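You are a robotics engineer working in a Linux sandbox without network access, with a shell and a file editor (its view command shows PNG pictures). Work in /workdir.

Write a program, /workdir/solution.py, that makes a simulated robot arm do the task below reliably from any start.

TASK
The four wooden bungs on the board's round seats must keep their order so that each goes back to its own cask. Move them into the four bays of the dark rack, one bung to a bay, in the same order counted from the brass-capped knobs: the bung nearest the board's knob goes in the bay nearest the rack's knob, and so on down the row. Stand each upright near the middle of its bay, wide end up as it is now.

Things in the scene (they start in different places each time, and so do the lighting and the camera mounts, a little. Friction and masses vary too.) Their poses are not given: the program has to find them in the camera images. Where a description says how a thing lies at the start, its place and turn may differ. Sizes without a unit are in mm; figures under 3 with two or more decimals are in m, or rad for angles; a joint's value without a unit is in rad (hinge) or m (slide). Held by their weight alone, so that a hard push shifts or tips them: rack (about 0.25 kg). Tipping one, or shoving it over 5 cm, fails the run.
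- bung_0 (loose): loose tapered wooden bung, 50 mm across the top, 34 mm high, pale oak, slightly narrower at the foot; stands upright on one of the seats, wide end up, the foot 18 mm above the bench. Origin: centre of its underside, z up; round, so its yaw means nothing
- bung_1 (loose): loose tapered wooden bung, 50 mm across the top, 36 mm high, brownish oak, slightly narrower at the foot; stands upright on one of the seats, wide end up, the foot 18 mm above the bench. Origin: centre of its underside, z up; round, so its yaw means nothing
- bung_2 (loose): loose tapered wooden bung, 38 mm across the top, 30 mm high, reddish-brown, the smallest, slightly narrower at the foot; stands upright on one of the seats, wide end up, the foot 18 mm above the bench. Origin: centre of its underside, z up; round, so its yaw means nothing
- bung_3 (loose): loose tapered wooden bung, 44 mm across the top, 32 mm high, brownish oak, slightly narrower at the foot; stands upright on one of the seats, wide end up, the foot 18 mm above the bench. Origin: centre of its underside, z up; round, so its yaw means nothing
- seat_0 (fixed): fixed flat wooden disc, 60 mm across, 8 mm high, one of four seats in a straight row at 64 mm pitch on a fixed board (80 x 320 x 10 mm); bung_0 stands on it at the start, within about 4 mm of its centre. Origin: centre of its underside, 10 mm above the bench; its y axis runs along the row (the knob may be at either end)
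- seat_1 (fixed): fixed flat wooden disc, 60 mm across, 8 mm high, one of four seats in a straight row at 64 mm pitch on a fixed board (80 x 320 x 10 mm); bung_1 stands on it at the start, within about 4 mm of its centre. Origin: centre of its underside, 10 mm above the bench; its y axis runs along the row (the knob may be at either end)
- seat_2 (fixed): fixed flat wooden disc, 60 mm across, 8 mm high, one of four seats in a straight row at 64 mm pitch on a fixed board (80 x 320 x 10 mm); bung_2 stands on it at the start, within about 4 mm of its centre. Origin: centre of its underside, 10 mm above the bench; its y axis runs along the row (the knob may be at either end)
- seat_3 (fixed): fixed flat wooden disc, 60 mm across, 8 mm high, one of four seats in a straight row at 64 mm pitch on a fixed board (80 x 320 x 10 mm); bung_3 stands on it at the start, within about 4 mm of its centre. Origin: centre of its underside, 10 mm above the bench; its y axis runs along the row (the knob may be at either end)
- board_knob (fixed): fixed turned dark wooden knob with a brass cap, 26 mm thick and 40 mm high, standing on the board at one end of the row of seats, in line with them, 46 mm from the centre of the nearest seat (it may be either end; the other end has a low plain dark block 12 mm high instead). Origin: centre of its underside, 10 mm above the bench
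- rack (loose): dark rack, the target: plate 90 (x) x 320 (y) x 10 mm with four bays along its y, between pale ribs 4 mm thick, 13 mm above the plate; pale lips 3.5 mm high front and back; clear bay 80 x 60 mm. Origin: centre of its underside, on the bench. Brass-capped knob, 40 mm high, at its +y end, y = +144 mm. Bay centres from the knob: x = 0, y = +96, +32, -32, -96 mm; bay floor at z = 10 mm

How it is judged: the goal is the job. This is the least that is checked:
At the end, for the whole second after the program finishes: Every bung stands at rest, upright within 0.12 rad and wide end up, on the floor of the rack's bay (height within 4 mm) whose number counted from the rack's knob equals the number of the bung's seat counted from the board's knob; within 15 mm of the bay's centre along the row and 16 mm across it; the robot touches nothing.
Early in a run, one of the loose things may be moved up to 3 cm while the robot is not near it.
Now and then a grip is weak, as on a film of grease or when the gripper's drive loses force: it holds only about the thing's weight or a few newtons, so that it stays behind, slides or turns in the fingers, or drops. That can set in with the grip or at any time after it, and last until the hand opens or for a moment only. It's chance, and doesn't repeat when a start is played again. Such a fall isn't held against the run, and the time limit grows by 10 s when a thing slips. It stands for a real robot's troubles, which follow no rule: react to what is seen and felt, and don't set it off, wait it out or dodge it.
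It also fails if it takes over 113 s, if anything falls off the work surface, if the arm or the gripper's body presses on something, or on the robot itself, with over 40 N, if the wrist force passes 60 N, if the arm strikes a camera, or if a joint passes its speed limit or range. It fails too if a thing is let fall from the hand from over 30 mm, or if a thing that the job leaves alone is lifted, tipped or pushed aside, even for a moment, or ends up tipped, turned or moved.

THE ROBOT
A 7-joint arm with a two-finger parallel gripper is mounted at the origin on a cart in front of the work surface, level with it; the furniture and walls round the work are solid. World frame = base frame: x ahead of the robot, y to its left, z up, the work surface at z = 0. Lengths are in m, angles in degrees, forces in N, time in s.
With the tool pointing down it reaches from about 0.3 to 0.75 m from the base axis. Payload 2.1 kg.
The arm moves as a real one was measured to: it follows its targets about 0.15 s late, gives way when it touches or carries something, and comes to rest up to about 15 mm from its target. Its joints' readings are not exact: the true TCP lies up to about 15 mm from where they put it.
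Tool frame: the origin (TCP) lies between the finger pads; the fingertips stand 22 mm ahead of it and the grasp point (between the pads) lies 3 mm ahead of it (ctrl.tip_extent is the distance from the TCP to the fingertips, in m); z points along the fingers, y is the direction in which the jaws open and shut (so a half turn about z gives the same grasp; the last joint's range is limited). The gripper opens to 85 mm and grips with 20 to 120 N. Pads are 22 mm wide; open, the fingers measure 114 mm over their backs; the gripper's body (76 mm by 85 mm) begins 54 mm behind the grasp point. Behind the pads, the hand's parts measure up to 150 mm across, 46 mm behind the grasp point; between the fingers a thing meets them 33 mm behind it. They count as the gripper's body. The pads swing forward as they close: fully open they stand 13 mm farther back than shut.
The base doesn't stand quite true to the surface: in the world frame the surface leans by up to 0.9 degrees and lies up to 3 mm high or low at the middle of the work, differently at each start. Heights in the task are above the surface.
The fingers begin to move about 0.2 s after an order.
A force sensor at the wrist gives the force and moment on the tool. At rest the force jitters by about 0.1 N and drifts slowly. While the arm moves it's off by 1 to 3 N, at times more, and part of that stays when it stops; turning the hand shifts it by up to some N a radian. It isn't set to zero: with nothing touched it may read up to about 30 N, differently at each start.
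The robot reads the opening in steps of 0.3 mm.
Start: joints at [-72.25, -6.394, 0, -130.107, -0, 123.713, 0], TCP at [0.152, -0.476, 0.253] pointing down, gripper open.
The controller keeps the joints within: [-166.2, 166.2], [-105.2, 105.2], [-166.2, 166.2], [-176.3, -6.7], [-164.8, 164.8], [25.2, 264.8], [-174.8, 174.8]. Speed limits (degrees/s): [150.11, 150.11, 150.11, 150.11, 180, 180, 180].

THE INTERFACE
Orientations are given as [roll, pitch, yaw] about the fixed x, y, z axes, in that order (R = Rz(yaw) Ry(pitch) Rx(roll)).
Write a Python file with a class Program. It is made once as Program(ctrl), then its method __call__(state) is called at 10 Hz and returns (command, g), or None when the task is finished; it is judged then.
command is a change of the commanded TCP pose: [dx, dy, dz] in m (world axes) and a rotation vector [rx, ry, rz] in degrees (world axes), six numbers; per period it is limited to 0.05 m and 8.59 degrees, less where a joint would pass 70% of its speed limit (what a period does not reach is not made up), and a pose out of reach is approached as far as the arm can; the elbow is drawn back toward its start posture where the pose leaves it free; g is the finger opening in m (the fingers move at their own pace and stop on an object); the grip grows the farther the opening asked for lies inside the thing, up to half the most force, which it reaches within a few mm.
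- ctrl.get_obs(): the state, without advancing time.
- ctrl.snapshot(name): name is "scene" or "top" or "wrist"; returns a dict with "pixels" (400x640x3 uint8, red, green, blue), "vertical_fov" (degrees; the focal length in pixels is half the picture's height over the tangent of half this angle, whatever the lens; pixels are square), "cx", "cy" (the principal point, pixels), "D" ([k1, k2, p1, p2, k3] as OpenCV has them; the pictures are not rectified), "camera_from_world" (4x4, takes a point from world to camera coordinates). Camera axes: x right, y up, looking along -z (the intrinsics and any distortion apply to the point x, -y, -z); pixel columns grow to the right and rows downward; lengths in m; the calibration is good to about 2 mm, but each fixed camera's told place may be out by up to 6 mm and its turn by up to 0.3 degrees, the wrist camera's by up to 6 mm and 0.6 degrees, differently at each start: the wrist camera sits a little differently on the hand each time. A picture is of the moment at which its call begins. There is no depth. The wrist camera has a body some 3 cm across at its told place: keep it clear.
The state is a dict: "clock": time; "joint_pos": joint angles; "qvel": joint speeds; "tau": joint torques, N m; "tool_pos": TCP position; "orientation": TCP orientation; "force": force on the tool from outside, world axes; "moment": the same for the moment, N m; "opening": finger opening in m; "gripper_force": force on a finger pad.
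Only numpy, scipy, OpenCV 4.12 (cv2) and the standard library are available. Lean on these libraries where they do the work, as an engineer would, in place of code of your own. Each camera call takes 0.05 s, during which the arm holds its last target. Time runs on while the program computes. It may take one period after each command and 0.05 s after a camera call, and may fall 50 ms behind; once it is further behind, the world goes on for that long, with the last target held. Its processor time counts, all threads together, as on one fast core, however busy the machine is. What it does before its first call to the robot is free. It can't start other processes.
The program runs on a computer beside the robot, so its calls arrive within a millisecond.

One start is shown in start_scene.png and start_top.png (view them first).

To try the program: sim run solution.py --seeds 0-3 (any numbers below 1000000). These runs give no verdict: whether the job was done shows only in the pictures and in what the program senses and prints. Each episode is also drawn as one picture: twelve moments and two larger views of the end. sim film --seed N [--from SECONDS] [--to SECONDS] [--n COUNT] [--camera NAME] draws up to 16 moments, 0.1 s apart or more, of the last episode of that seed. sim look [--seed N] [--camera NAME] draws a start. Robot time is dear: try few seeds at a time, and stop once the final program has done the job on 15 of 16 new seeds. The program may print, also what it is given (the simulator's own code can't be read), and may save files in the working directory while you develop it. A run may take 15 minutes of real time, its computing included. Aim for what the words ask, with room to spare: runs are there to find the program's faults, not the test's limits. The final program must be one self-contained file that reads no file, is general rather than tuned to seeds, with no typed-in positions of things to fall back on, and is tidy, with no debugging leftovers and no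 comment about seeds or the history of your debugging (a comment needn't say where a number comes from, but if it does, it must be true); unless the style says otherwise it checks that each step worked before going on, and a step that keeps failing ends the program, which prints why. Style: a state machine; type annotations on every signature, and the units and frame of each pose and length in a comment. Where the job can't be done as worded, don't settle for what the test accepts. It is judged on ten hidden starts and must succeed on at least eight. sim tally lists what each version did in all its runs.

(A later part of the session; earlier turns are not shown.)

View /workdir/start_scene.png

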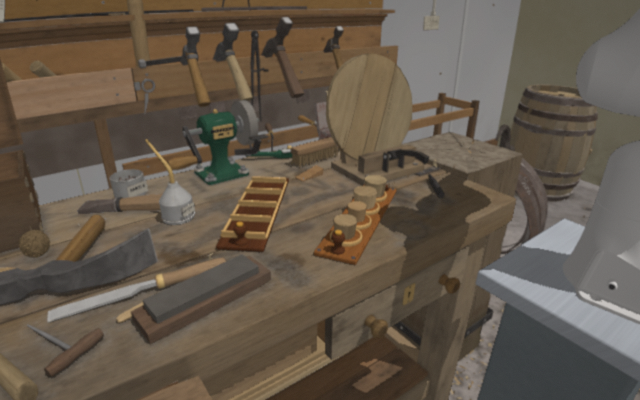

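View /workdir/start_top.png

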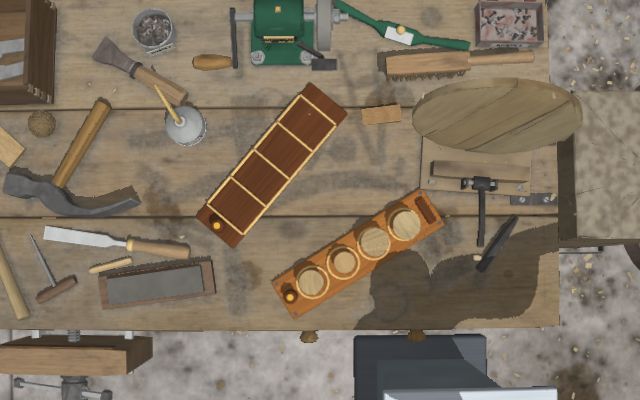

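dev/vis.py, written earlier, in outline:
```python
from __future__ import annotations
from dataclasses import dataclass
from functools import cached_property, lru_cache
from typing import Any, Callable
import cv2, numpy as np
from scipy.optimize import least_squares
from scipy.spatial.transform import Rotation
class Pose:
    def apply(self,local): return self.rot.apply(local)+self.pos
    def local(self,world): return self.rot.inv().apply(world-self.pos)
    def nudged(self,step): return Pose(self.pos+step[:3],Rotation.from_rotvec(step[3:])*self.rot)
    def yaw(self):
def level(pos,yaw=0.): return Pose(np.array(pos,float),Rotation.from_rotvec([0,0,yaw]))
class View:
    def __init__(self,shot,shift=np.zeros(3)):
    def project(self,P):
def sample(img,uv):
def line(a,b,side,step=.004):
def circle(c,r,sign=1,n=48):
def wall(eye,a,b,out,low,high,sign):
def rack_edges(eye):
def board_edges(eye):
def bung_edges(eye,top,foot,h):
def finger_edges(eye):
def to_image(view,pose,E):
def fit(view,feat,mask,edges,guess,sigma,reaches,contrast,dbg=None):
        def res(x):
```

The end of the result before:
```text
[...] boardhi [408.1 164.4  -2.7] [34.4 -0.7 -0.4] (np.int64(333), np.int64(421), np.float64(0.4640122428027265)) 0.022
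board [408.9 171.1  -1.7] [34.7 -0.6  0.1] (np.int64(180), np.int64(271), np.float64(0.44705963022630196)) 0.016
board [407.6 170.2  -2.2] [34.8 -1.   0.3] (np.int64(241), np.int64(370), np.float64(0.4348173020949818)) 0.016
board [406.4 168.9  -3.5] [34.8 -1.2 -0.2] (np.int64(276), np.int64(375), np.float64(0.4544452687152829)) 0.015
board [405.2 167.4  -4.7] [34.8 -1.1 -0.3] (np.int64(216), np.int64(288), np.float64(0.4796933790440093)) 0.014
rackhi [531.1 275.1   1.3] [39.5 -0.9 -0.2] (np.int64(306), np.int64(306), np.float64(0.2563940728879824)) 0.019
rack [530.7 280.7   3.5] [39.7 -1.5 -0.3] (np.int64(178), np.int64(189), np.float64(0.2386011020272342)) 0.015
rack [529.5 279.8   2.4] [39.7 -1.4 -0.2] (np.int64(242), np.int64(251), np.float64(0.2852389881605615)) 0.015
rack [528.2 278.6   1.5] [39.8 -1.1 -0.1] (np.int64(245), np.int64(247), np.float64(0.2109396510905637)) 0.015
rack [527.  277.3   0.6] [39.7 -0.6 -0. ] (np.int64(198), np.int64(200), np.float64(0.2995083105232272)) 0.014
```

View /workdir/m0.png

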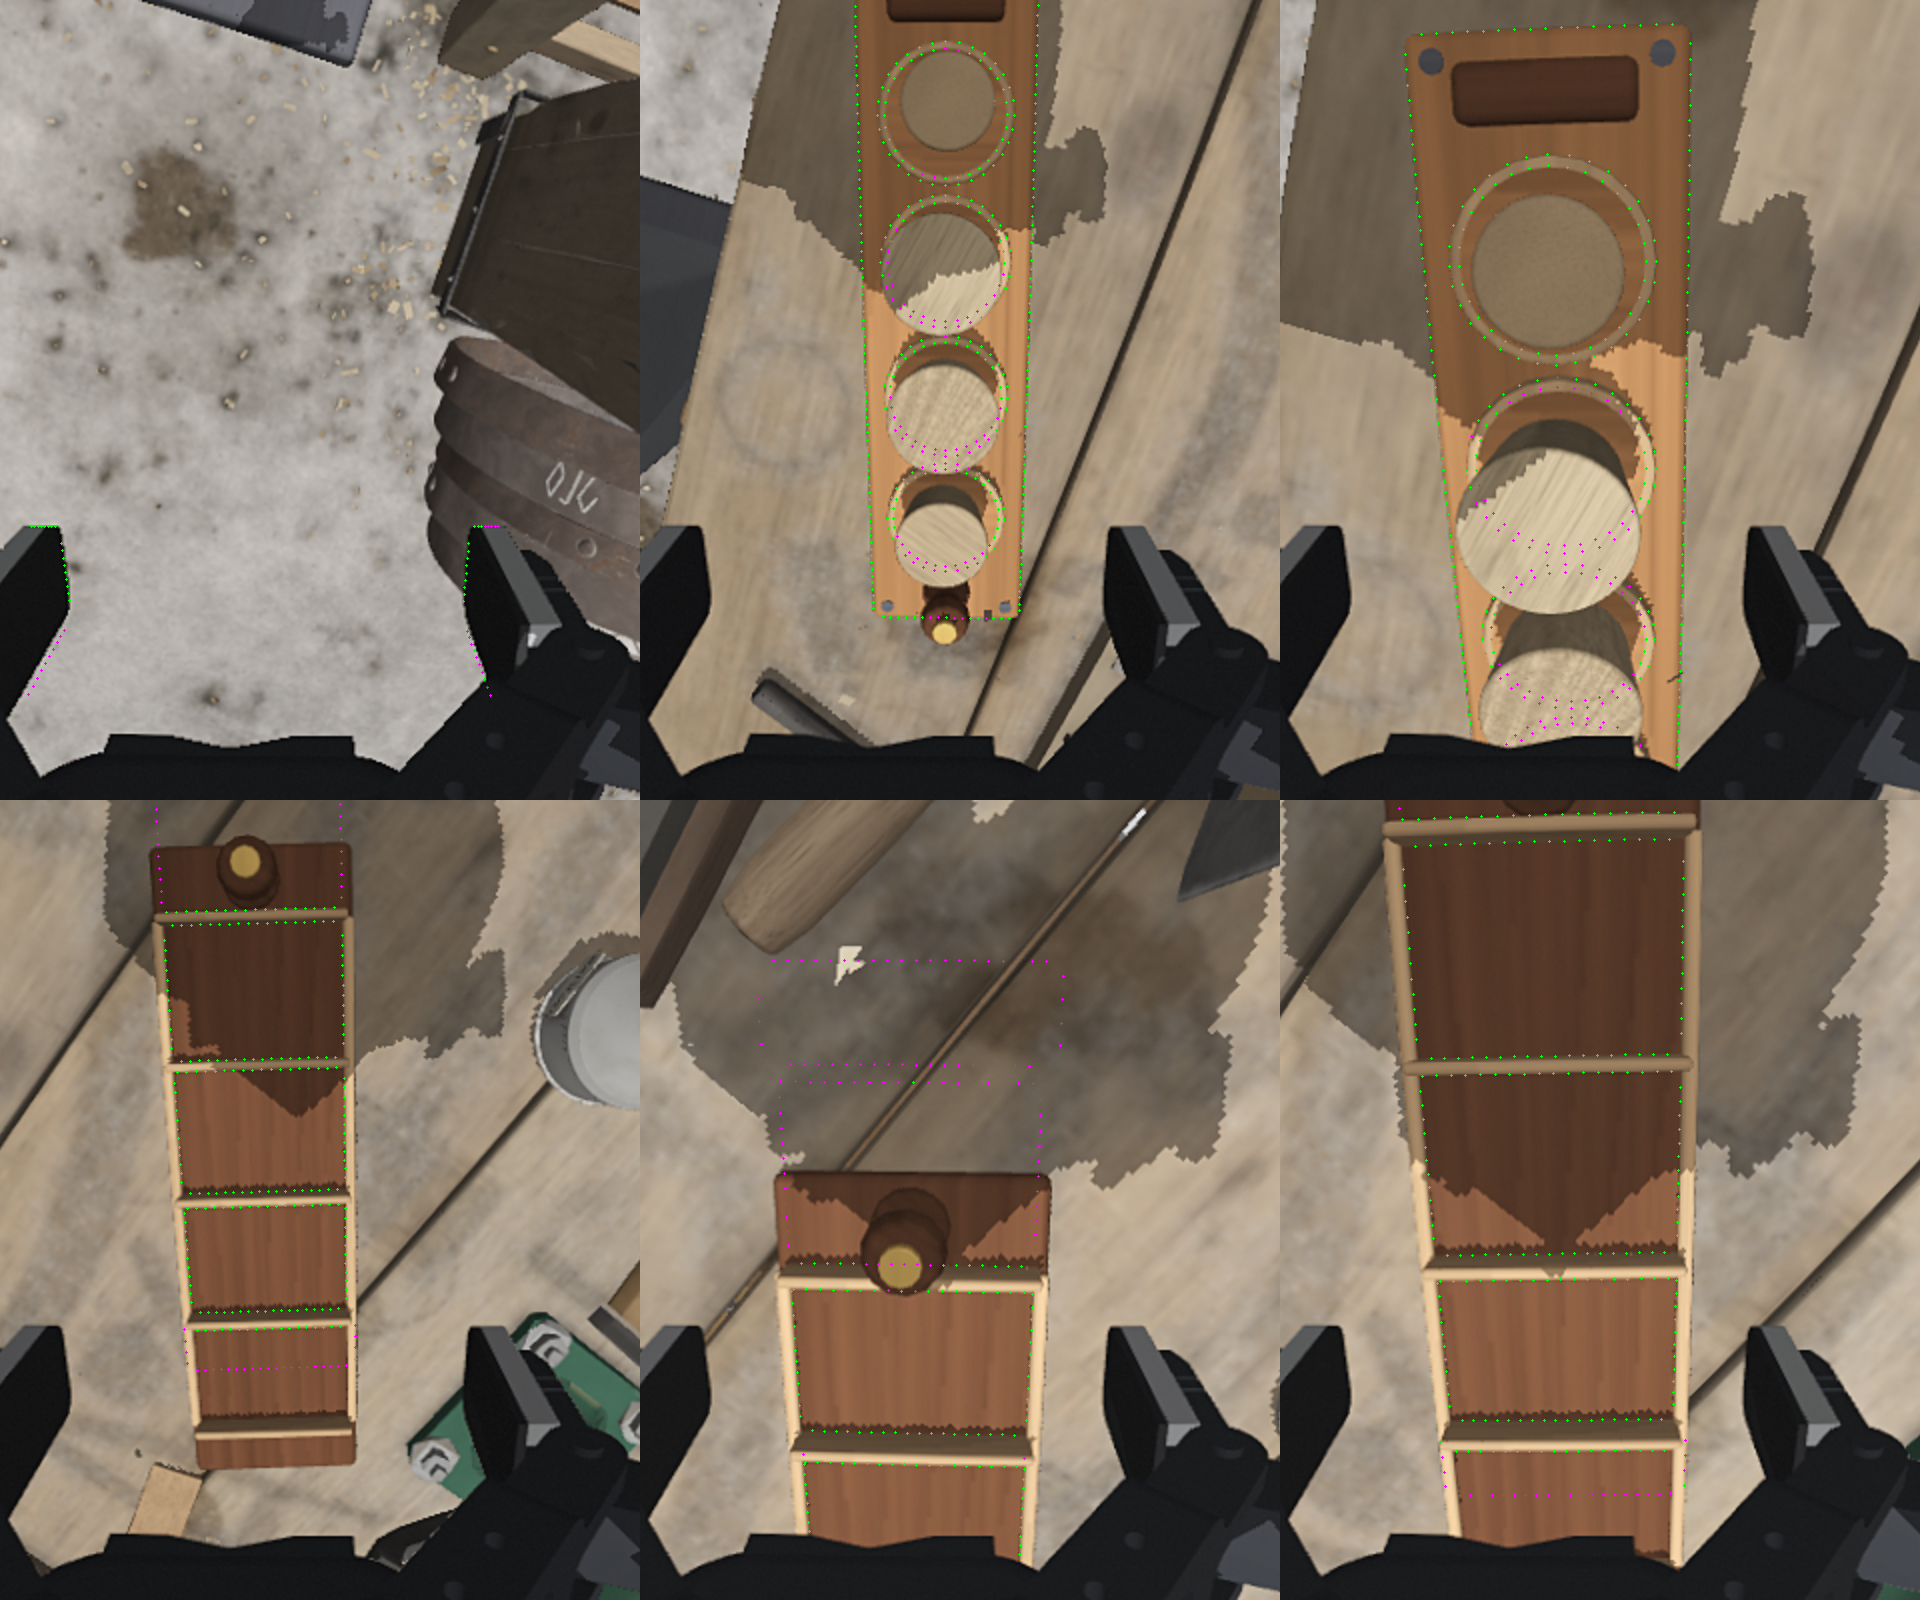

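```bash
cd /workdir/dev; cat > t5.py <<'E'
import pickle,glob,time
from vis import *
import vis
np.set_printoptions(precision=1,suppress=True,linewidth=200)
for n,f in enumerate(sorted(glob.glob('run_*.pkl'))):
    log,shots,o=pickle.load(open(f,'rb'))
    W=[s for s in shots if s[1]=='wrist']
    P=level([*o['board'][0],0],o['board'][1])
    for i,(tag,c,st,sh) in enumerate(W[1:6]):
        v=View(sh); out=[]
        for ri in(.027,.0265,.026,.0255):
            vis.RI=ri; r=fit(v,v.red,v.clear,board_edges,level(P.pos,P.yaw),[.01]*3+[.015,.015,.05],(22,14,8,4,3),.08); out.append((int(r[1]),round(r[3],2)))
        print(out); P=r[0]
        if i in (1,2,3,4):
          k=i-1 if n==1 else 4-i
          res=[]
          for top,h in((.025,.035),(.022,.032),(.019,.03)):
            for ratio in np.arange(.76,.99,.02):
                r=fit(v,v.red,v.clear,lambda e:bung_edges(e,top,top*ratio,h),Pose(P.apply([0,ROW_Y[k],.018]),P.rot),[.005,.005,.0005,1e-4,1e-4,1e-4],(12,6,3,3),.06)
                if len(r)>3: res.append((round(r[1]*(1-r[3]*.4),1),top,round(ratio,2),round(r[3],2),P.local(r[0].pos)*1000))
          for q in sorted(res,key=lambda a:-a[0])[:3]: print('   ',*q)
E
python3 t5.py
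```

```text
[(327, np.float64(0.45)), (329, np.float64(0.33)), (328, np.float64(0.35)), (321, np.float64(0.46))]
[(172, np.float64(0.47)), (185, np.float64(0.45)), (184, np.float64(0.45)), (172, np.float64(0.4))]
    36.8 0.019 0.82 0.46 [ -1.  -95.8  17.7]
    35.5 0.019 0.8 0.48 [ -1.  -96.1  18. ]
    34.2 0.019 0.84 0.51 [ -1.1 -95.4  17.6]
[(251, np.float64(0.41)), (264, np.float64(0.41)), (252, np.float64(0.46)), (227, np.float64(0.38))]
    38.9 0.025 0.84 0.18 [  1.6 -27.5  18. ]
    37.5 0.025 0.86 0.21 [  1.7 -27.   17.6]
    34.8 0.025 0.82 0.43 [  1.5 -28.   18.2]
[(226, np.float64(0.46)), (248, np.float64(0.41)), (246, np.float64(0.45)), (219, np.float64(0.45))]
    33.3 0.025 0.8 0.52 [ 0.8 33.9 17.6]
    33.2 0.025 0.82 0.52 [ 0.8 34.3 17.4]
    31.1 0.025 0.78 0.6 [ 0.7 33.4 17.9]
[(180, np.float64(0.41)), (196, np.float64(0.38)), (195, np.float64(0.43)), (175, np.float64(0.43))]
    37.6 0.022 0.82 0.46 [ 1.5 95.9 17.7]
    36.9 0.022 0.84 0.49 [ 1.6 96.3 17.4]
    35.4 0.022 0.8 0.53 [ 1.4 95.5 18. ]
[(333, np.float64(0.46)), (340, np.float64(0.31)), (340, np.float64(0.27)), (337, np.float64(0.4))]
[(178, np.float64(0.42)), (190, np.float64(0.38)), (193, np.float64(0.38)), (186, np.float64(0.42))]
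    42.1 0.025 0.84 0.26 [-0.9 97.3 18.1]
    40.3 0.025 0.86 0.31 [-1.  96.9 17.8]
    39.3 0.025 0.82 0.41 [-0.9 97.7 18.4]
[(242, np.float64(0.45)), (258, np.float64(0.42)), (259, np.float64(0.39)), (247, np.float64(0.37))]
    34.8 0.019 0.8 0.38 [-0.1 32.7 17.9]
    34.5 0.019 0.78 0.44 [-0. 33. 18.]
    33.9 0.019 0.82 0.48 [-0.1 32.3 17.7]
[(276, np.float64(0.45)), (299, np.float64(0.41)), (292, np.float64(0.46)), (252, np.float64(0.44))]
    38.9 0.022 0.8 0.38 [ -2.  -34.8  17.9]
    38.2 0.022 0.82 0.38 [ -2.1 -35.2  17.7]
    37.4 0.022 0.78 0.51 [ -2.  -34.4  18.1]
[(217, np.float64(0.48)), (232, np.float64(0.4)), (229, np.float64(0.45)), (202, np.float64(0.46))]
    39.6 0.025 0.8 0.39 [ -0.9 -95.9  17.8]
    38.6 0.025 0.82 0.45 [ -1.  -96.2  17.5]
    37.5 0.025 0.78 0.46 [ -0.8 -95.5  18.1]
```

```bash
cd /workdir; cat > solution.py <<'E'
"""Moves four bungs from the board's seats to the rack's bays, keeping their order.

The top camera finds the board, the rack and their knobs.  The wrist camera, calibrated
on the fingertips, then measures each bung and bay just before the hand goes there.

Units: m, rad, s and N unless a comment says otherwise; px are picture pixels.
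Frames:
  world    the robot's base frame as the joint readings give it, z up
  tool     origin at the TCP, z along the fingers, y along the jaws' travel
  fixture  board or rack: origin at the centre of the underside, +y toward the knob
  bung     origin at the centre of the foot, z toward the wide end
  camera   OpenCV's: x right, y down, z ahead
"""
from __future__ import annotations

from collections import Counter, deque
from dataclasses import dataclass
from enum import Enum, auto
from typing import Any, Callable, Generator, Iterable, Optional, Sequence

import cv2
import numpy as np
from scipy.optimize import least_squares
from scipy.spatial.transform import Rotation

Array = np.ndarray
Command = tuple[Array, float]  # TCP step (m and degrees, world), finger opening (m)

# The things: lengths in m, fixture frame.
ROW_Y = (0.096, 0.032, -0.032, -0.096)  # seats and bays, counted from the knob
RIB_Y = (0.128, 0.064, 0.0, -0.064, -0.128)
KNOB_Y, KNOB_TOP = 0.143, 0.050
HALF_LENGTH, BOARD_HALF_WIDTH, RACK_HALF_WIDTH, BAY_HALF_WIDTH = 0.160, 0.040, 0.045, 0.040
PLATE_TOP, LIP_TOP, SEAT_TOP, RIB_TOP = 0.010, 0.0135, 0.018, 0.023
SEAT_RADIUS, RING_RADIUS = 0.030, 0.0262  # outer and inner edge of a seat's pale ring
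TAPER = 0.82  # a bung's foot radius over its top radius

# The hand: lengths in m, tool frame.
OPEN = 0.085
TIP_SHUT = 0.022  # z of the fingertips when shut
PAD_HALF_WIDTH = 0.011
LINK, LINK_OFFSET = 0.0575, 0.0055  # the link that a pad swings on, and its y when shut

# The motions.
PERIOD, LAG = 0.1, 0.245  # s: control period; delay from a target to its reading
TRANSIT_Z, SURVEY_Z, HOVER_Z = 0.32, 0.22, 0.098  # m, world: heights of the TCP
CARRY_Z = 0.064  # m above the bench: the foot of a carried bung, clear of bungs and knobs
TIP_CLEARANCE = 0.009  # m: fingertips above the foot of a gripped bung
SQUEEZE = 0.012  # m: how far inside a bung the fingers are asked to close
TOUCH_FORCE, BUMP_FORCE = 4.0, 12.0  # N: a bung has been set down; the hand hit something
MAX_TRIES = 4  # failures of one step on one bung that end the program

# The pictures: redness is log(red / green), which shadows hardly change.
PALE, RED = 0.2, 0.5
MAP_STEP = 0.003  # m per cell of a bird's-eye map
UP = np.array([0.0, 0.0, 1.0])


# ---------------------------------------------------------------- geometry

@dataclass(frozen=True)
class Pose:
    """Place (m) and turn of a frame in its parent: the world unless said otherwise."""
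    pos: Array
    rot: Rotation

    def apply(self, points: Sequence[float] | Array) -> Array:
        """Points (m) from this frame to the parent."""
        return self.rot.apply(points) + self.pos

    def local(self, points: Array) -> Array:
        """Points (m) from the parent to this frame."""
        return self.rot.apply(points - self.pos, inverse=True)

    def times(self, child: Pose) -> Pose:
        return Pose(self.apply(child.pos), self.rot * child.rot)

    def relative(self, other: Pose) -> Pose:
        """The other pose in this frame."""
        return Pose(self.local(other.pos), self.rot.inv() * other.rot)

    def nudged(self, step: Array) -> Pose:
        """Moved by a shift (m) and a rotation vector (rad), both in the parent's axes."""
        return Pose(self.pos + step[:3], Rotation.from_rotvec(step[3:]) * self.rot)

    def step_to(self, other: Pose) -> Array:
        """The step for which `nudged` gives the other pose."""
        return np.r_[other.pos - self.pos, (other.rot * self.rot.inv()).as_rotvec()]

    def at_height(self, z: float) -> Pose:
        return Pose(np.r_[self.pos[:2], z], self.rot)

    @property
    def axis(self) -> Array:
        return self.rot.apply(UP)

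    @property
    def yaw(self) -> float:
        x_axis = self.rot.apply([1.0, 0.0, 0.0])
        return float(np.arctan2(x_axis[1], x_axis[0]))


@dataclass(frozen=True)
class Size:
    """A bung's top radius and height, m."""
    radius: float
    height: float


SIZES = (Size(0.025, 0.035), Size(0.022, 0.032), Size(0.019, 0.030))


@dataclass
class Bung:
    """What is known of one bung; its pose is in the world frame."""
    size: Size
    pose: Pose
    placed: bool = False


def level(pos: Sequence[float] | Array, yaw: float = 0.0) -> Pose:
    """An upright frame at pos (m, world), turned by yaw (rad)."""
    return Pose(np.array(pos, float), Rotation.from_rotvec(yaw * UP))


def pointing_down(yaw: float) -> Rotation:
    """The tool's turn in the world, fingers down and x at yaw (rad)."""
    return Rotation.from_euler("xyz", [np.pi, 0.0, yaw])


def nearest_half_turn(yaw: float, reference: float) -> float:
    return reference + (yaw - reference + np.pi / 2) % np.pi - np.pi / 2


def angle_between(a: Array, b: Array) -> float:
    return float(np.arctan2(np.linalg.norm(np.cross(a, b)), a @ b))


def tip_z(opening: float) -> float:
    """z of the fingertips (m, tool frame) at an opening (m)."""
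    return float(TIP_SHUT - np.sqrt(LINK**2 - LINK_OFFSET**2)
                 + np.sqrt(LINK**2 - (opening / 2 - LINK_OFFSET)**2))


# ---------------------------------------------------------------- outlines
# An outline is an (n, 3, 3) array in the thing's own frame: for each sample a point (m),
# the edge's tangent, and a direction toward the side where the picture's measure rises.
# It depends on the eye, the camera's place (m) in that frame.

def line(start: Sequence[float], end: Sequence[float], side: Sequence[float],
         spacing: float = 0.004) -> Array:
    span = np.subtract(end, start)
    length = np.linalg.norm(span)
    points = np.linspace(start, end, max(2, int(length / spacing)))
    return np.stack(np.broadcast_arrays(points, span / length, side), axis=1)


def circle(centre: Sequence[float], radius: float, side: int = 1, count: int = 48) -> Array:
    angle = np.linspace(0, 2 * np.pi, count, endpoint=False)
    out = np.c_[np.cos(angle), np.sin(angle), np.zeros(count)]
    return np.stack([centre + radius * out, np.cross(UP, out), side * out], axis=1)


def wall(eye: Array, start: tuple[float, float], end: tuple[float, float],
         out: tuple[float, float], heights: tuple[float, float], side: int) -> Array:
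    """A wall facing `out` shows its foot to an eye in front of it, else its top."""
    z = heights[0] if (eye[:2] - start) @ out > 0 else heights[1]
    return line((*start, z), (*end, z), (side * out[0], side * out[1], 0.0))


def rack_outline(eye: Array) -> Array:
    plate, rib, lip = (0.001, 0.009), (PLATE_TOP, RIB_TOP - 0.0005), (PLATE_TOP, LIP_TOP)
    parts = []
    for s in (-1, 1):
        inner, outer, end = s * BAY_HALF_WIDTH, s * RACK_HALF_WIDTH, s * HALF_LENGTH
        parts += [wall(eye, (-0.036, y + s * 0.002), (0.036, y + s * 0.002), (0, s), rib, 1)
                  for y in RIB_Y]
        parts += [wall(eye, (inner, y - 0.024), (inner, y + 0.024), (-s, 0), lip, 1) for y in ROW_Y]
        parts += [wall(eye, (outer, y), (outer, y + 0.02), (s, 0), plate, -1) for y in (-0.156, 0.136)]
        parts.append(wall(eye, (-0.04, end), (0.04, end), (0, s), plate, -1))
    return np.vstack(parts)


def board_outline(eye: Array) -> Array:
    plate = (0.001, 0.009)
    parts = []
    for s in (-1, 1):
        edge, end = s * BOARD_HALF_WIDTH, s * HALF_LENGTH
        parts.append(wall(eye, (-0.035, end), (0.035, end), (0, s), plate, -1))
        parts.append(wall(eye, (edge, -0.155), (edge, 0.155), (s, 0), plate, -1))
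    for y in ROW_Y:
        parts.append(circle((0.0, y, SEAT_TOP), SEAT_RADIUS, 1, 32))
        parts.append(circle((0.0, y, SEAT_TOP), RING_RADIUS, -1, 32))
    return np.vstack(parts)


def bung_rims(size: Size) -> tuple[Array, Array]:
    """The whole top rim and the whole foot rim."""
    return circle((0.0, 0.0, size.height), size.radius), circle((0.0, 0.0, 0.0), TAPER * size.radius)


def bung_outline(eye: Array, size: Size) -> Array:
    """A rim is on the silhouette where just one of the two faces that meet in it is seen."""
    top, foot = bung_rims(size)
    normal = top[:, 2] - UP * (1 - TAPER) * size.radius / size.height
    side_seen = np.sum((eye - top[:, 0]) * normal, axis=1) > 0
    return np.vstack([top[side_seen != (eye[2] > size.height)], foot[side_seen != (eye[2] < 0)]])


def fingertip_outline(eye: Array) -> Array:
    """The tips of the open pads, tool frame; the same from every mount of the wrist camera."""
    z = tip_z(OPEN)
    parts = []
    for s in (-1, 1):
        y = s * OPEN / 2
        parts.append(line((-PAD_HALF_WIDTH, y + s * 0.001, z), (-PAD_HALF_WIDTH, y + s * 0.006, z),
                          (0.0, 0.0, 1.0), 0.0005))
        parts.append(line((-0.007, y, z), (0.007, y, z), (0.0, -s, 0.0), 0.0014))
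    return np.vstack(parts)


# ---------------------------------------------------------------- vision

def sample(image: Array, pixels: Array) -> Array:
    """The image at an (a, b, 2) array of places (px); zero outside it."""
    return cv2.remap(image, pixels.astype(np.float32), None, cv2.INTER_LINEAR)


def plane_grid(centre: Array, half: float, step: float, z: float) -> Array:
    """A square grid of points (m) about centre, at height z."""
    ticks = np.arange(-round(half / step), round(half / step) + 1) * step
    x, y = np.meshgrid(centre[0] + ticks, centre[1] + ticks, indexing="ij")
    return np.dstack([x, y, np.full_like(x, z)])


class View:
    """One picture and its camera; mount_error (m, camera frame) corrects the told place."""

    def __init__(self, shot: dict[str, Any], mount_error: Array | float = 0.0) -> None:
        self.rgb = shot["pixels"].astype(np.float32)
        self.focal = self.rgb.shape[0] / 2 / np.tan(np.radians(shot["vertical_fov"]) / 2)  # px
        self.centre = np.array([shot["cx"], shot["cy"]])  # px
        self.lens = np.asarray(shot["D"], float)
        camera_from_world = np.diag([1.0, -1.0, -1.0, 1.0]) @ shot["camera_from_world"]
        self.turn = camera_from_world[:3, :3]
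        self.shift = camera_from_world[:3, 3] + mount_error
        self.eye = -self.turn.T @ self.shift  # m, world
        red, green, blue = cv2.split(np.log(cv2.GaussianBlur(self.rgb, (0, 0), 0.7) + 4))
        self.light, self.redness, self.warmth = green, red - green, red - blue
        # 1 where the picture shows wood, 0 on the grey and black of the hand
        self.wood = cv2.erode((self.warmth > 0.1).astype(np.float32), np.ones((3, 3)))

    def project(self, points: Array) -> Array:
        """Places (px) of points (m, world); arrays of any shape, too large for cv2.projectPoints."""
        seen = points @ self.turn.T + self.shift
        x, y = np.moveaxis(seen[..., :2] / np.maximum(seen[..., 2:], 1e-3), -1, 0)
        k1, k2, p1, p2, k3 = self.lens
        r2 = np.minimum(x * x + y * y, 2.0)
        radial = 1 + r2 * (k1 + r2 * (k2 + r2 * k3))
        bent = np.stack([x * radial + 2 * p1 * x * y + p2 * (r2 + 2 * x * x),
                         y * radial + 2 * p2 * x * y + p1 * (r2 + 2 * y * y)], axis=-1)
        return self.centre + self.focal * bent

    def draw(self, pose: Pose, outline: Array) -> tuple[Array, Array]:
        """An outline's places (px) and unit normals in the picture."""
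        points = pose.apply(outline[:, 0])
        pixels = self.project(points)
        along, side = (self.project(points + 1e-4 * pose.rot.apply(outline[:, k])) - pixels for k in (1, 2))
        normals = along[:, ::-1] * [1, -1] / (np.linalg.norm(along, axis=1, keepdims=True) + 1e-12)
        return pixels, normals * np.sign(np.sum(normals * side, axis=1, keepdims=True))

    def wood_without(self, bungs: Iterable[Bung]) -> Array:
        """The wood mask less what these bungs hide."""
        mask = self.wood.copy()
        for bung in bungs:
            rims = self.project(bung.pose.apply(np.vstack(bung_rims(bung.size))[:, 0]))
            hull = cv2.convexHull(np.clip(rims, -5000, 5000).astype(np.int32))
            cv2.fillConvexPoly(mask, hull, 0.0)
            cv2.polylines(mask, [hull], True, 0.0, 5)
        return mask


@dataclass(frozen=True)
class Fit:
    pose: Pose  # world
    agreeing: int  # outline samples that lie on an edge of the picture
    visible: int

    def good(self, least: int, share: float) -> bool:
        return self.agreeing >= max(least, share * self.visible)


def fit_outline(view: View, measure: Array, mask: Array, outline_from: Callable[[Array], Array],
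                guess: Pose, spread: Sequence[float], reaches: Sequence[int],
                contrast: float = 0.06) -> Fit:
    """Pulls an outline onto the edges of `measure`, searching each of `reaches` (px) in turn.

    spread is the doubt about the guess: x, y, z (m) and turns about them (rad), world axes.
    """
    spread = np.asarray(spread)
    state = np.zeros(6)  # in units of the spread
    for reach in reaches:
        pose = guess.nudged(state * spread)
        outline = outline_from(pose.local(view.eye))
        pixels, normals = view.draw(pose, outline)
        offsets = np.arange(-reach - 1.5, reach + 1.6, 0.5)
        probes = pixels[:, None] + normals[:, None] * offsets[:, None]
        profile, clear = sample(measure, probes), sample(mask, probes) > 0.99
        rise = np.maximum(profile[:, 6:] - profile[:, :-6], 0) * (clear[:, 6:] & clear[:, :-6])
        visible = clear[:, np.abs(offsets) <= 1.5].all(axis=1)
        offsets = offsets[3:-3]
        peak = np.argmax(rise * (1 - 0.5 * (offsets / reach)**2), axis=1)
        weight = rise**3 * (np.abs(offsets - offsets[peak, None]) <= 1.5)
        found = weight @ offsets / (weight.sum(axis=1) + 1e-12)
        hit = visible & (rise[np.arange(len(peak)), peak] > contrast)
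        if hit.sum() < 8:
            return Fit(guess, 0, int(visible.sum()))
        points, normals, targets = outline[hit, 0], normals[hit], (pixels + normals * found[:, None])[hit]
        scale = max(0.6, reach / 5)

        def residuals(x: Array) -> Array:
            miss = np.sum((view.project(guess.nudged(x * spread).apply(points)) - targets) * normals, axis=1)
            return np.r_[np.sign(miss) * scale * np.sqrt(np.log1p((miss / scale)**2)), x]

        state = least_squares(residuals, state, method="lm", ftol=1e-3, max_nfev=60).x
    return Fit(guess.nudged(state * spread), int(np.sum(hit & (np.abs(found) < 1.3))), int(visible.sum()))


def fixture_pattern(is_rack: bool, yaw: float) -> Array:
    """A zero-mean bird's-eye kernel: positive on the red plate, negative on and around it where pale."""
    cells = plane_grid(np.zeros(2), 0.18, MAP_STEP, 0.0)
    x, y, _ = np.moveaxis(np.abs(cells @ level(np.zeros(3), yaw).rot.as_matrix()), -1, 0)
    half_width = RACK_HALF_WIDTH if is_rack else BOARD_HALF_WIDTH
    plate = (x < half_width) & (y < HALF_LENGTH)
    around = (x < half_width + 0.014) & (y < HALF_LENGTH + 0.012) & ~plate
    if is_rack:
        to_rib = np.abs(y[..., None] - RIB_Y).min(axis=-1)
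        pale = plate & (y < RIB_Y[0] + 0.002) & ((x > BAY_HALF_WIDTH) | (to_rib < 0.003))
        red = plate & ~pale
    else:
        to_seat = np.hypot(x, np.abs(y[..., None] - ROW_Y).min(axis=-1))
        pale, red = to_seat < 0.022, plate & (to_seat > SEAT_RADIUS)
    return (red / red.sum() - 0.5 * around / around.sum() - 0.5 * pale / pale.sum()).astype(np.float32)


def match_fixture(view: View, mask: Array, is_rack: bool, guess: Pose, reach: float,
                  turns: Array) -> tuple[Pose, float]:
    """The best pose (world) within reach (m) and `turns` (rad) of the guess, and its score."""
    cells = plane_grid(guess.pos, reach + 0.18, MAP_STEP, guess.pos[2] + SEAT_TOP)
    pixels = view.project(cells)
    bird = (np.clip(sample(view.redness, pixels), PALE, RED) - (PALE + RED) / 2) * sample(mask, pixels)
    best_pose, best_score = guess, -np.inf
    for yaw in guess.yaw + turns:
        kernel = fixture_pattern(is_rack, yaw)
        border = len(kernel) // 2
        centres = cells[border:-border, border:-border]
        scores = cv2.matchTemplate(bird, kernel, cv2.TM_CCORR)
        scores -= 0.01 * np.sum((centres - guess.pos)[..., :2]**2, axis=-1) / reach**2
        _, score, _, (column, row) = cv2.minMaxLoc(scores)
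        if score > best_score:
            best_pose, best_score = level([*centres[row, column, :2], guess.pos[2]], yaw), score
    return best_pose, best_score


def find_fixture(view: View, is_rack: bool) -> Optional[Pose]:
    """The rack's or board's pose (world) in a top view, with +y toward its brass cap."""
    pose, score = match_fixture(view, view.wood, is_rack, level([*view.eye[:2], 0.0]), 0.24,
                                np.radians(np.arange(0, 180, 2.5)))
    yellowness = cv2.blur(view.rgb[..., 1] - view.rgb[..., 2], (3, 3))
    brass = []
    for end in (KNOB_Y, -KNOB_Y):
        patch = sample(yellowness, view.project(plane_grid(pose.apply([0, end, 0]), 0.016, 0.002, KNOB_TOP)))
        brass.append(patch[4:-4, 4:-4].max() - np.percentile(patch, 25))
    if score < 0.08 or max(brass) < 1.4 * min(brass):
        return None
    return level(pose.pos, pose.yaw + np.pi * int(np.argmax(brass)))


def measure_fixture(view: View, is_rack: bool, guess: Pose, reach: float,
                    bungs: Iterable[Bung]) -> Optional[Pose]:
    """The rack's or board's pose (world) in a wrist view, within reach (m) of the guess."""
    mask = view.wood_without(bungs)
    start = level(guess.pos, guess.yaw)
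    if reach > 0:
        start, _ = match_fixture(view, mask, is_rack, start, reach, np.radians(np.arange(-15, 16, 3)))
    fit = fit_outline(view, view.redness, mask, rack_outline if is_rack else board_outline, start,
                      (0.01, 0.01, 0.01, 0.012, 0.012, 0.05), (16, 9, 5, 3, 3))
    return fit.pose if fit.good(50, 0.55) else None


def measure_bung(view: View, sizes: Iterable[Size], guess: Pose, reach: float) -> Optional[Bung]:
    """A pale bung standing on reddish wood within reach (m) of the guess, at the guess's height."""
    shifts = plane_grid(np.zeros(2), reach, 0.002, 0.0).reshape(-1, 1, 3)
    redness = np.clip(view.redness, PALE + 0.05, RED - 0.1)
    best_score, best_size, best_shift = -np.inf, SIZES[0], np.zeros(3)
    for size in sizes:
        outline = bung_outline(guess.local(view.eye), size)
        _, normals = view.draw(guess, outline)
        pixels = view.project(guess.apply(outline[:, 0]) + shifts)
        middle = pixels.mean(axis=1, keepdims=True)
        inside = sum(sample(redness, middle + k * (pixels - middle)) for k in (0.92, 0.84, 0.7, 0.4)) / 4
        scores = np.mean((sample(redness, pixels + 3 * normals) - sample(redness, pixels - 3 * normals))
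                         * sample(view.wood, pixels + 3 * normals) * sample(view.wood, pixels - 3 * normals)
                         - 3 * np.maximum(inside - PALE - 0.05, 0), axis=1)
        if scores.max() > best_score:
            best_score, best_size, best_shift = scores.max(), size, shifts[scores.argmax(), 0]
    fit = fit_outline(view, view.redness, view.wood, lambda eye: bung_outline(eye, best_size),
                      Pose(guess.pos + best_shift, guess.rot),
                      (0.004, 0.004, 0.0005, 0.01, 0.01, 1e-4), (6, 3, 3))
    return Bung(best_size, fit.pose) if best_score > 0.02 and fit.good(14, 0.45) else None


# ---------------------------------------------------------------- the arm

class Arm:
    """Follows a reference pose of the TCP, trimming away the arm's sag and friction."""

    def __init__(self, state: dict[str, Any]) -> None:
        self.sense(state)
        self.reference = self.sent = self.pose  # world
        self.trim = np.zeros(6)  # m and rad, world: sent pose less reference
        self.trail = deque([(self.clock, self.reference)], maxlen=6)  # recent references
        self.fingers = OPEN  # m, the opening asked for

    def sense(self, state: dict[str, Any]) -> None:
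        self.clock = float(state["clock"])
        self.pose = Pose(np.array(state["tool_pos"]),
                         Rotation.from_euler("xyz", state["orientation"], degrees=True))
        self.force = np.array(state["force"])  # N, world
        self.opening = float(state["opening"])  # m
        self.grip = float(state["gripper_force"])  # N
        self.joint_speed = float(np.abs(state["qvel"]).max())  # degrees/s

    def command(self, reference: Pose, trim_height: bool = True) -> Command:
        """One period's command toward the reference (world)."""
        times = [time for time, _ in self.trail]
        errors = np.array([self.pose.step_to(pose) for _, pose in self.trail])
        error = np.array([np.interp(self.clock - LAG, times, column) for column in errors.T])
        error[2] *= trim_height
        moved = np.linalg.norm((errors[-1] - errors[0])[:3])  # m, over the trail
        self.trim += error * np.where(np.arange(6) < 3, 0.25 if moved < 0.04 else 0.08, 0.15)
        self.trim = np.clip(self.trim, *np.outer([-1, 1], [0.018] * 3 + [0.06] * 3))
        self.reference = reference
        self.trail.append((self.clock, reference))
        target = reference.nudged(self.trim)
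        step, self.sent = self.sent.step_to(target), target
        return np.r_[step[:3], np.degrees(step[3:])], self.fingers

    def wait(self, seconds: float) -> Generator[Command, None, None]:
        for _ in range(round(seconds / PERIOD)):
            yield self.command(self.reference, trim_height=False)

    def move(self, goal: Pose, speed: float = 0.2,
             stop: Callable[[], bool] = lambda: False) -> Generator[Command, None, bool]:
        """Eases along a straight line at a mean speed (m/s); False if `stop` cut it short."""
        start, step = self.reference, self.reference.step_to(goal)
        distance, turn = np.linalg.norm(step[:3]), np.linalg.norm(step[3:])
        seconds = max(distance / speed, np.sqrt(6 * distance / 0.9), turn / 0.7, PERIOD)
        for share in np.linspace(0, 1, int(np.ceil(seconds / PERIOD)) + 1)[1:]:
            if stop():
                return False
            yield self.command(start.nudged(step * share**2 * (3 - 2 * share)))
        return True

    def settle(self, tolerance: float = 0.003,
               stop: Callable[[], bool] = lambda: False) -> Generator[Command, None, bool]:
        """Waits briefly for the TCP to rest within tolerance (m); False if `stop` cut it short."""
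        for _ in range(12):
            if stop():
                return False
            before = self.pose.pos
            yield self.command(self.reference)
            if max(np.linalg.norm(self.pose.pos - before),
                   np.linalg.norm(self.pose.pos - self.reference.pos)) < tolerance:
                break
        return not stop()

    def go(self, goal: Pose, speed: float = 0.2, tolerance: float = 0.003,
           stop: Callable[[], bool] = lambda: False) -> Generator[Command, None, bool]:
        return (yield from self.move(goal, speed, stop)) and (yield from self.settle(tolerance, stop))

    def set_fingers(self, opening: float) -> Generator[Command, None, None]:
        """Asks for an opening (m) and waits until the fingers have stopped."""
        self.fingers = opening
        yield from self.wait(0.4)
        for _ in range(10):
            before = self.opening
            yield from self.wait(PERIOD)
            if abs(self.opening - before) < 0.0005:
                break


# ---------------------------------------------------------------- the state machine

class State(Enum):
    LOCATE = auto()
    APPROACH = auto()
    SURVEY = auto()
    CHOOSE = auto()
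    AIM = auto()
    GRASP = auto()
    LIFT = auto()
    CARRY = auto()
    LOWER = auto()
    RELEASE = auto()
    VERIFY = auto()
    SEARCH = auto()
    INSPECT = auto()
    DONE = auto()
    FAILED = auto()


Step = Generator[Command, None, State]  # a state's commands, then the next state


class Program:
    def __init__(self, ctrl: Any) -> None:
        self.ctrl = ctrl
        self.arm = Arm(ctrl.get_obs())
        self.home_yaw = self.arm.pose.yaw  # rad, world
        self.mount_error = np.zeros(3)  # m, wrist camera frame
        self.board = self.rack = level(np.zeros(3))  # world; set by LOCATE
        self.bungs: list[Bung] = []  # by seat, counted from the board's knob
        self.index = 0  # the bung being worked on
        self.in_hand = level(np.zeros(3))  # its pose in the tool frame while it is held
        self.failures: Counter[tuple[State, int]] = Counter()
        self.state = State.LOCATE
        self.commands = self.run()

    def __call__(self, state: dict[str, Any]) -> Optional[Command]:
        self.arm.sense(state)
        return next(self.commands, None)

    def run(self) -> Generator[Command, None, None]:
        steps: dict[State, Callable[[], Step]] = {
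            State.LOCATE: self.locate, State.APPROACH: self.approach, State.SURVEY: self.survey,
            State.CHOOSE: self.choose, State.AIM: self.aim, State.GRASP: self.grasp,
            State.LIFT: self.lift, State.CARRY: self.carry, State.LOWER: self.lower,
            State.RELEASE: self.release, State.VERIFY: self.verify, State.SEARCH: self.search,
            State.INSPECT: self.inspect}
        while self.state in steps:
            self.state = yield from steps[self.state]()

    # ---- helpers

    @property
    def bung(self) -> Bung:
        return self.bungs[self.index]

    def retry(self, state: State, why: str) -> State:
        """Counts a failure of the present step and goes on in `state`, or gives up."""
        self.failures[self.state, self.index] += 1
        giving_up = self.failures[self.state, self.index] >= MAX_TRIES
        print(f"{self.arm.clock:.1f} s, {self.state.name}, bung {self.index + 1}: {why}"
              + ("; giving up" if giving_up else ""))
        return State.FAILED if giving_up else state

    def look(self) -> View:
        """A wrist picture, with the arm's readings brought to the same moment."""
        self.arm.sense(self.ctrl.get_obs())
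        return View(self.ctrl.snapshot("wrist"), self.mount_error)

    def across(self, fixture: Pose) -> Rotation:
        """The tool's turn (world) with the jaws across a fixture's row."""
        return pointing_down(nearest_half_turn(fixture.yaw + np.pi / 2, self.home_yaw))

    def overview(self, fixture: Pose) -> Pose:
        """The TCP pose (world) from which the wrist camera sees a whole fixture."""
        turn = self.across(fixture)
        return Pose(fixture.pos + turn.apply([0.02, 0.0, 0.0]), turn).at_height(SURVEY_Z)

    def bay(self, index: int) -> Pose:
        """The middle of a bay's floor, world."""
        return Pose(self.rack.apply([0.0, ROW_Y[index], PLATE_TOP]), self.rack.rot)

    def update_rack(self, view: View, reach: float, hiding: Sequence[Bung] = ()) -> bool:
        """Measures the rack, within reach (m) of where it was; the placed bungs go with it."""
        placed = [bung for bung in self.bungs if bung.placed]
        rack = measure_fixture(view, True, self.rack, reach, [*placed, *hiding])
        if rack is not None:
            for bung in placed:
                bung.pose = rack.times(self.rack.relative(bung.pose))
            self.rack = rack
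        return rack is not None

    def update_board(self, view: View, reach: float = 0.0) -> bool:
        """Measures the board, within reach (m) of where it was; the waiting bungs go with it."""
        board = measure_fixture(view, False, self.board, reach, self.bungs)
        if board is not None:
            for bung in self.bungs:
                if not bung.placed:
                    bung.pose = board.times(self.board.relative(bung.pose))
            self.board = board
        return board is not None

    def dropped(self) -> bool:
        return self.arm.opening < 2 * self.bung.size.radius - 0.75 * SQUEEZE

    def see_in_hand(self, view: View) -> bool:
        """Measures the held bung in the tool frame."""
        size = self.bung.size
        fit = fit_outline(view, view.redness, view.wood, lambda eye: bung_outline(eye, size),
                          self.arm.pose.times(self.in_hand), (0.003, 0.003, 0.004, 0.03, 0.03, 1e-4),
                          (14, 8, 4, 3))
        if fit.good(14, 0.5):
            self.in_hand = self.arm.pose.relative(fit.pose)
        self.bung.pose = self.arm.pose.times(self.in_hand)
        return fit.good(14, 0.5)

    def holding_at(self, foot: Array, turn: Rotation) -> Pose:
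        """The TCP pose (world) that has the held bung's foot at `foot` (m, world)."""
        return Pose(foot - turn.apply(self.in_hand.pos), turn)

    def grip_pose(self) -> Pose:
        """The TCP pose (world) for gripping the bung."""
        height = TIP_CLEARANCE + tip_z(2 * self.bung.size.radius)  # m, TCP above the foot
        return Pose(self.bung.pose.pos + height * UP, self.arm.reference.rot)

    def well_placed(self, index: int) -> bool:
        across, along, height = self.bay(index).local(self.bungs[index].pose.pos)  # m, fixture axes
        return abs(across) < 0.009 and abs(along) < 0.009 and abs(height) < 0.003

    # ---- states

    def locate(self) -> Step:
        """Finds the board and rack from above, and the wrist camera's place from the fingertips."""
        top = View(self.ctrl.snapshot("top"))
        board, rack = find_fixture(top, False), find_fixture(top, True)
        wrist, tool = self.look(), self.arm.pose
        tips = fit_outline(wrist, wrist.light + 2 * wrist.warmth, np.ones_like(wrist.wood), fingertip_outline,
                           tool, (0.006,) * 3 + (1e-5,) * 3, (24, 12, 5, 3, 3), 0.15)
        if board is None or rack is None or not tips.good(26, 0.0):
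            yield from self.arm.go(tool.nudged(np.array([0.02, 0.01, 0.0, 0.0, 0.0, 0.0])))
            return self.retry(State.LOCATE, "the board, the rack or the fingertips can't be made out")
        self.board, self.rack = board, rack
        self.mount_error = wrist.turn @ (tips.pose.pos - tool.pos)
        return State.APPROACH

    def approach(self) -> Step:
        """Swings round the base, high above the bench."""
        start, goal = self.arm.reference, self.overview(self.rack)
        middle = start.pos[:2] / np.linalg.norm(start.pos[:2]) + goal.pos[:2] / np.linalg.norm(goal.pos[:2])
        yield from self.arm.move(Pose(np.r_[0.42 * middle / np.linalg.norm(middle), TRANSIT_Z], goal.rot), 0.28)
        return State.SURVEY

    def survey(self) -> Step:
        """Measures the whole rack, then the whole board and its bungs."""
        yield from self.arm.go(self.overview(self.rack), 0.28, 0.01)
        if not self.update_rack(self.look(), 0.06):
            return self.retry(State.SURVEY, "the rack isn't where the top camera saw it")
        yield from self.arm.go(self.overview(self.board), 0.25, 0.01)
        view = self.look()
        if not self.update_board(view, 0.04):
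            return self.retry(State.SURVEY, "the board isn't where the top camera saw it")
        seats = [Pose(self.board.apply([0.0, y, SEAT_TOP]), self.board.rot) for y in ROW_Y]
        bungs = [measure_bung(view, SIZES, seat, 0.03) for seat in seats]
        if any(bung is None for bung in bungs):
            return self.retry(State.SURVEY, "a seat shows no bung")
        self.bungs = bungs
        return State.CHOOSE

    def choose(self) -> Step:
        """Takes the bungs from the knob on."""
        yield from ()
        waiting = [index for index, bung in enumerate(self.bungs) if not bung.placed]
        if not waiting:
            return State.INSPECT
        self.index = waiting[0]
        return State.AIM

    def aim(self) -> Step:
        """Hovers over the bung and measures it."""
        self.arm.fingers = OPEN
        yield from self.arm.go(Pose(self.bung.pose.pos, self.across(self.board)).at_height(
            self.board.pos[2] + HOVER_Z), 0.22, 0.005)
        view = self.look()
        self.update_board(view)
        seen = measure_bung(view, SIZES, self.bung.pose, 0.034)
        if seen is None:
            return self.retry(State.SEARCH, "the bung isn't where it was")
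        off = np.linalg.norm((seen.pose.pos - self.arm.pose.pos)[:2])
        self.bungs[self.index] = seen
        if off > 0.015:
            return self.retry(State.AIM, "the bung has moved")
        return State.GRASP

    def grasp(self) -> Step:
        """Goes down around the bung, centres on it and closes."""
        arm, rest_force = self.arm, self.arm.force

        def bumped() -> bool:
            return bool(np.linalg.norm(arm.force - rest_force) > BUMP_FORCE)

        if not (yield from arm.go(self.grip_pose(), 0.06, 0.0015, bumped)):
            yield from arm.go(arm.reference.at_height(HOVER_Z))
            return self.retry(State.AIM, "the fingers met something on the way down")
        seen = measure_bung(self.look(), [self.bung.size], self.bung.pose, 0.006)
        if seen is not None:
            self.bung.pose = seen.pose
            if np.linalg.norm((self.grip_pose().pos - arm.pose.pos)[:2]) > 0.002:
                yield from arm.go(self.grip_pose(), 0.06, 0.0012)
        self.in_hand = arm.pose.relative(self.bung.pose)
        self.in_hand.pos[1] = 0.0
        yield from arm.set_fingers(2 * self.bung.size.radius - SQUEEZE)
        if abs(arm.opening - 2 * self.bung.size.radius) > 0.005:
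            yield from arm.set_fingers(OPEN)
            yield from arm.go(arm.reference.at_height(HOVER_Z))
            return self.retry(State.AIM, "the fingers didn't close on the bung")
        return State.LIFT

    def lift(self) -> Step:
        arm = self.arm
        foot = np.r_[self.bung.pose.pos[:2], self.board.pos[2] + CARRY_Z]
        if not (yield from arm.go(self.holding_at(foot, arm.reference.rot), 0.08, 0.005, self.dropped)):
            return self.retry(State.SEARCH, "the bung stayed behind")
        self.see_in_hand(self.look())
        return State.CARRY

    def carry(self) -> Step:
        arm = self.arm
        foot = np.r_[self.bay(self.index).pos[:2], self.rack.pos[2] + CARRY_Z]
        if not (yield from arm.go(self.holding_at(foot, self.across(self.rack)), 0.16, 0.003, self.dropped)):
            self.bung.pose = arm.pose.times(self.in_hand)
            return self.retry(State.SEARCH, "the bung was dropped")
        view = self.look()
        self.see_in_hand(view)
        if not self.update_rack(view, 0.042, [self.bung]):
            return self.retry(State.CARRY, "the rack can't be made out")
        if np.linalg.norm((self.bay(self.index).pos - self.bung.pose.pos)[:2]) > 0.012:
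            return self.retry(State.CARRY, "the rack has moved")
        return State.LOWER

    def lower(self) -> Step:
        arm, turn = self.arm, self.across(self.rack)
        for _ in range(2):
            yield from arm.go(self.holding_at(self.bay(self.index).pos + 0.019 * UP, turn), 0.07, 0.0015, self.dropped)
            view = self.look()
            self.see_in_hand(view)
            self.update_rack(view, 0.0, [self.bung])
            if np.linalg.norm((self.bay(self.index).pos - self.bung.pose.pos)[:2]) < 0.002:
                break
        if self.dropped():
            return self.retry(State.SEARCH, "the bung was dropped")
        rest_force, floor = arm.force[2], self.holding_at(self.bay(self.index).pos, turn)
        z = arm.reference.pos[2]
        while arm.force[2] - rest_force < TOUCH_FORCE and z > floor.pos[2] - 0.008:
            z -= 0.004 if z > floor.pos[2] + 0.006 else 0.0015
            yield arm.command(floor.at_height(z), trim_height=False)
        if arm.pose.pos[2] > floor.pos[2] + 0.006:
            yield from arm.go(floor.at_height(floor.pos[2] + CARRY_Z - PLATE_TOP), 0.08)
            return self.retry(State.CARRY, "the bung touched down above the bay's floor")
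        yield arm.command(floor.at_height(z + 0.002), trim_height=False)
        return State.RELEASE

    def release(self) -> Step:
        arm = self.arm
        yield from arm.set_fingers(2 * self.bung.size.radius + 0.022)
        yield from arm.go(arm.reference.at_height(self.rack.pos[2] + HOVER_Z), 0.12, 0.008)
        return State.VERIFY

    def verify(self) -> Step:
        yield from ()
        view = self.look()
        self.bung.pose = self.bay(self.index)
        self.update_rack(view, 0.0, [self.bung])
        seen = measure_bung(view, [self.bung.size], self.bay(self.index), 0.02)
        if seen is not None:
            self.bung.pose = seen.pose
        if seen is None or not self.well_placed(self.index):
            return self.retry(State.SEARCH, "the bung doesn't stand in the middle of its bay")
        self.bung.placed = True
        return State.CHOOSE

    def search(self) -> Step:
        yield from self.arm.set_fingers(OPEN)
        yield from self.arm.go(self.arm.reference.at_height(0.14))
        self.look()
        return State.FAILED

    def inspect(self) -> Step:
        yield from self.arm.go(self.overview(self.rack), 0.2, 0.008)
        view = self.look()
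        self.update_rack(view, 0.02)
        for index, bung in enumerate(self.bungs):
            seen = measure_bung(view, [bung.size], self.bay(index), 0.02)
            if seen is not None:
                bung.pose = seen.pose
            if seen is None or not self.well_placed(index):
                self.index, bung.placed = index, False
                return self.retry(State.SEARCH, "the bung doesn't stand in the middle of its bay")
        print(f"{self.arm.clock:.1f} s: all four bungs stand in their bays")
        return State.DONE
E
cat > dev/hook.py <<'E'

# ======== dev instrumentation
import pickle as _pk, time as _t
np.set_printoptions(precision=1,suppress=True,linewidth=200)
_P=Program; _fit=fit_outline; _ev=[]
def fit_outline(view,measure,mask,outl,guess,spread,reaches,contrast=.06):
    r=_fit(view,measure,mask,outl,guess,spread,reaches,contrast)
    if hasattr(view,'rec'): view.rec['fits'].append((view.draw(r.pose,outl(r.pose.local(view.eye)))[0],r.agreeing,r.visible))
    return r
class _C:
    def __init__(s,c,p): s.c=c; s.p=p
    def get_obs(s): return s.c.get_obs()
    def snapshot(s,n):
        sh=s.c.snapshot(n); p=s.p
        p.shots.append(dict(cam=n,shot=sh,t=p.arm.clock,state=p.state.name,fits=[],tool=(p.arm.pose.pos,p.arm.pose.rot.as_quat()),me=p.mount_error,index=p.index,
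          board=(p.board.pos,p.board.rot.as_quat()),rack=(p.rack.pos,p.rack.rot.as_quat()),bungs=[(b.size.radius,b.size.height,b.pose.pos.copy(),b.pose.rot.as_quat(),b.placed) for b in p.bungs])); return sh
class Program(_P):
    def __init__(s,ctrl):
        s.shots=[]; s.log=[]; s.last=None; s.name='dev/r_%d.pkl'%(_t.time()*10%1e7); super().__init__(_C(ctrl,s)); s.saved=False
    def look(s,*a):
        v=super().look(*a); v.rec=s.shots[-1]; return v
    def tamper(s,r): return r
    def __call__(s,st):
        try: r=super().__call__(st)
        except Exception: s.save(); raise
        a=s.arm; s.log.append((st['clock'],s.state.name,st['tool_pos'],a.reference.pos,a.trim.copy(),st['force'],st['opening'],st['gripper_force'],a.fingers))
        if r is None or (st['clock']>110 and not s.saved): s.save()
        if r is None and s.bungs:
            print('mount',s.mount_error*1e3,'final',[(int(b.size.radius*2e3),(s.bay(i).local(b.pose.pos)*1e3).round(1).tolist()) for i,b in enumerate(s.bungs)],s.state.name)
        return r if r is None else s.tamper(r)
    def save(s): s.saved=True; _pk.dump((s.log,s.shots),open(s.name,'wb')); print(s.name)
E
cat > dev/show.py <<'E'
import pickle,sys,cv2,numpy as np
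np.set_printoptions(precision=1,suppress=True,linewidth=200)
log,shots=pickle.load(open(sys.argv[1],'rb')); a,b=float(sys.argv[2]),float(sys.argv[3]); ims=[]
for s in shots:
    if a<=s['t']<=b:
        im=s['shot']['pixels'][...,::-1].copy()
        for px,g,v in s['fits']:
            for p in px: cv2.circle(im,tuple(np.clip(p,-9,999).round().astype(int)),1,(0,255,0) if g>.5*v else (255,0,255),-1)
        im=im[:,80:560].copy(); cv2.putText(im,'%.1f %s '%(s['t'],s['state'])+' '.join('%d/%d'%f[1:] for f in s['fits'][:6]),(2,14),0,.45,(255,255,0),1); ims.append(im)
ims=ims[:16]; ims+=[ims[0]*0]*(-len(ims)%4)
cv2.imwrite('/workdir/m.png',np.vstack([np.hstack(ims[i:i+4]) for i in range(0,len(ims),4)]))
if len(sys.argv)>4:
  for t,st,p,r,tr,f,o,g,fi in log:
    if float(sys.argv[4])<=t<=float(sys.argv[5]): print('%.2f'%t,st,p*1e3,(p-r)*1e3,tr[:3]*1e3,f,'%.1f %.1f %.0f'%(o*1e3,g,fi*1e3))
E
cat solution.py dev/hook.py > devsol.py; sim run devsol.py --seeds 21
```

```text
seed 21: ran (69.43 s, 0.57 s of it while the program computed)
  peaks (forces smoothed over 0.04 s; joint_speed as a share of its limit): {'wrist_N': 7.48, 'joint_speed': 0.5}
  printed:
    68.0 s: all four bungs stand in their bays
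    dev/r_2236489.pkl
    mount [-0.7 -0.1 -2.5] final [(44, [1.7, -0.6, -0.3]), (50, [0.6, 0.8, -0.3]), (50, [1.7, -0.7, -0.0]), (38, [1.9, 0.1, -0.1])] DONE
seed 21 drawn, picture: /workdir/pics/film_4_21.png
1 run
```

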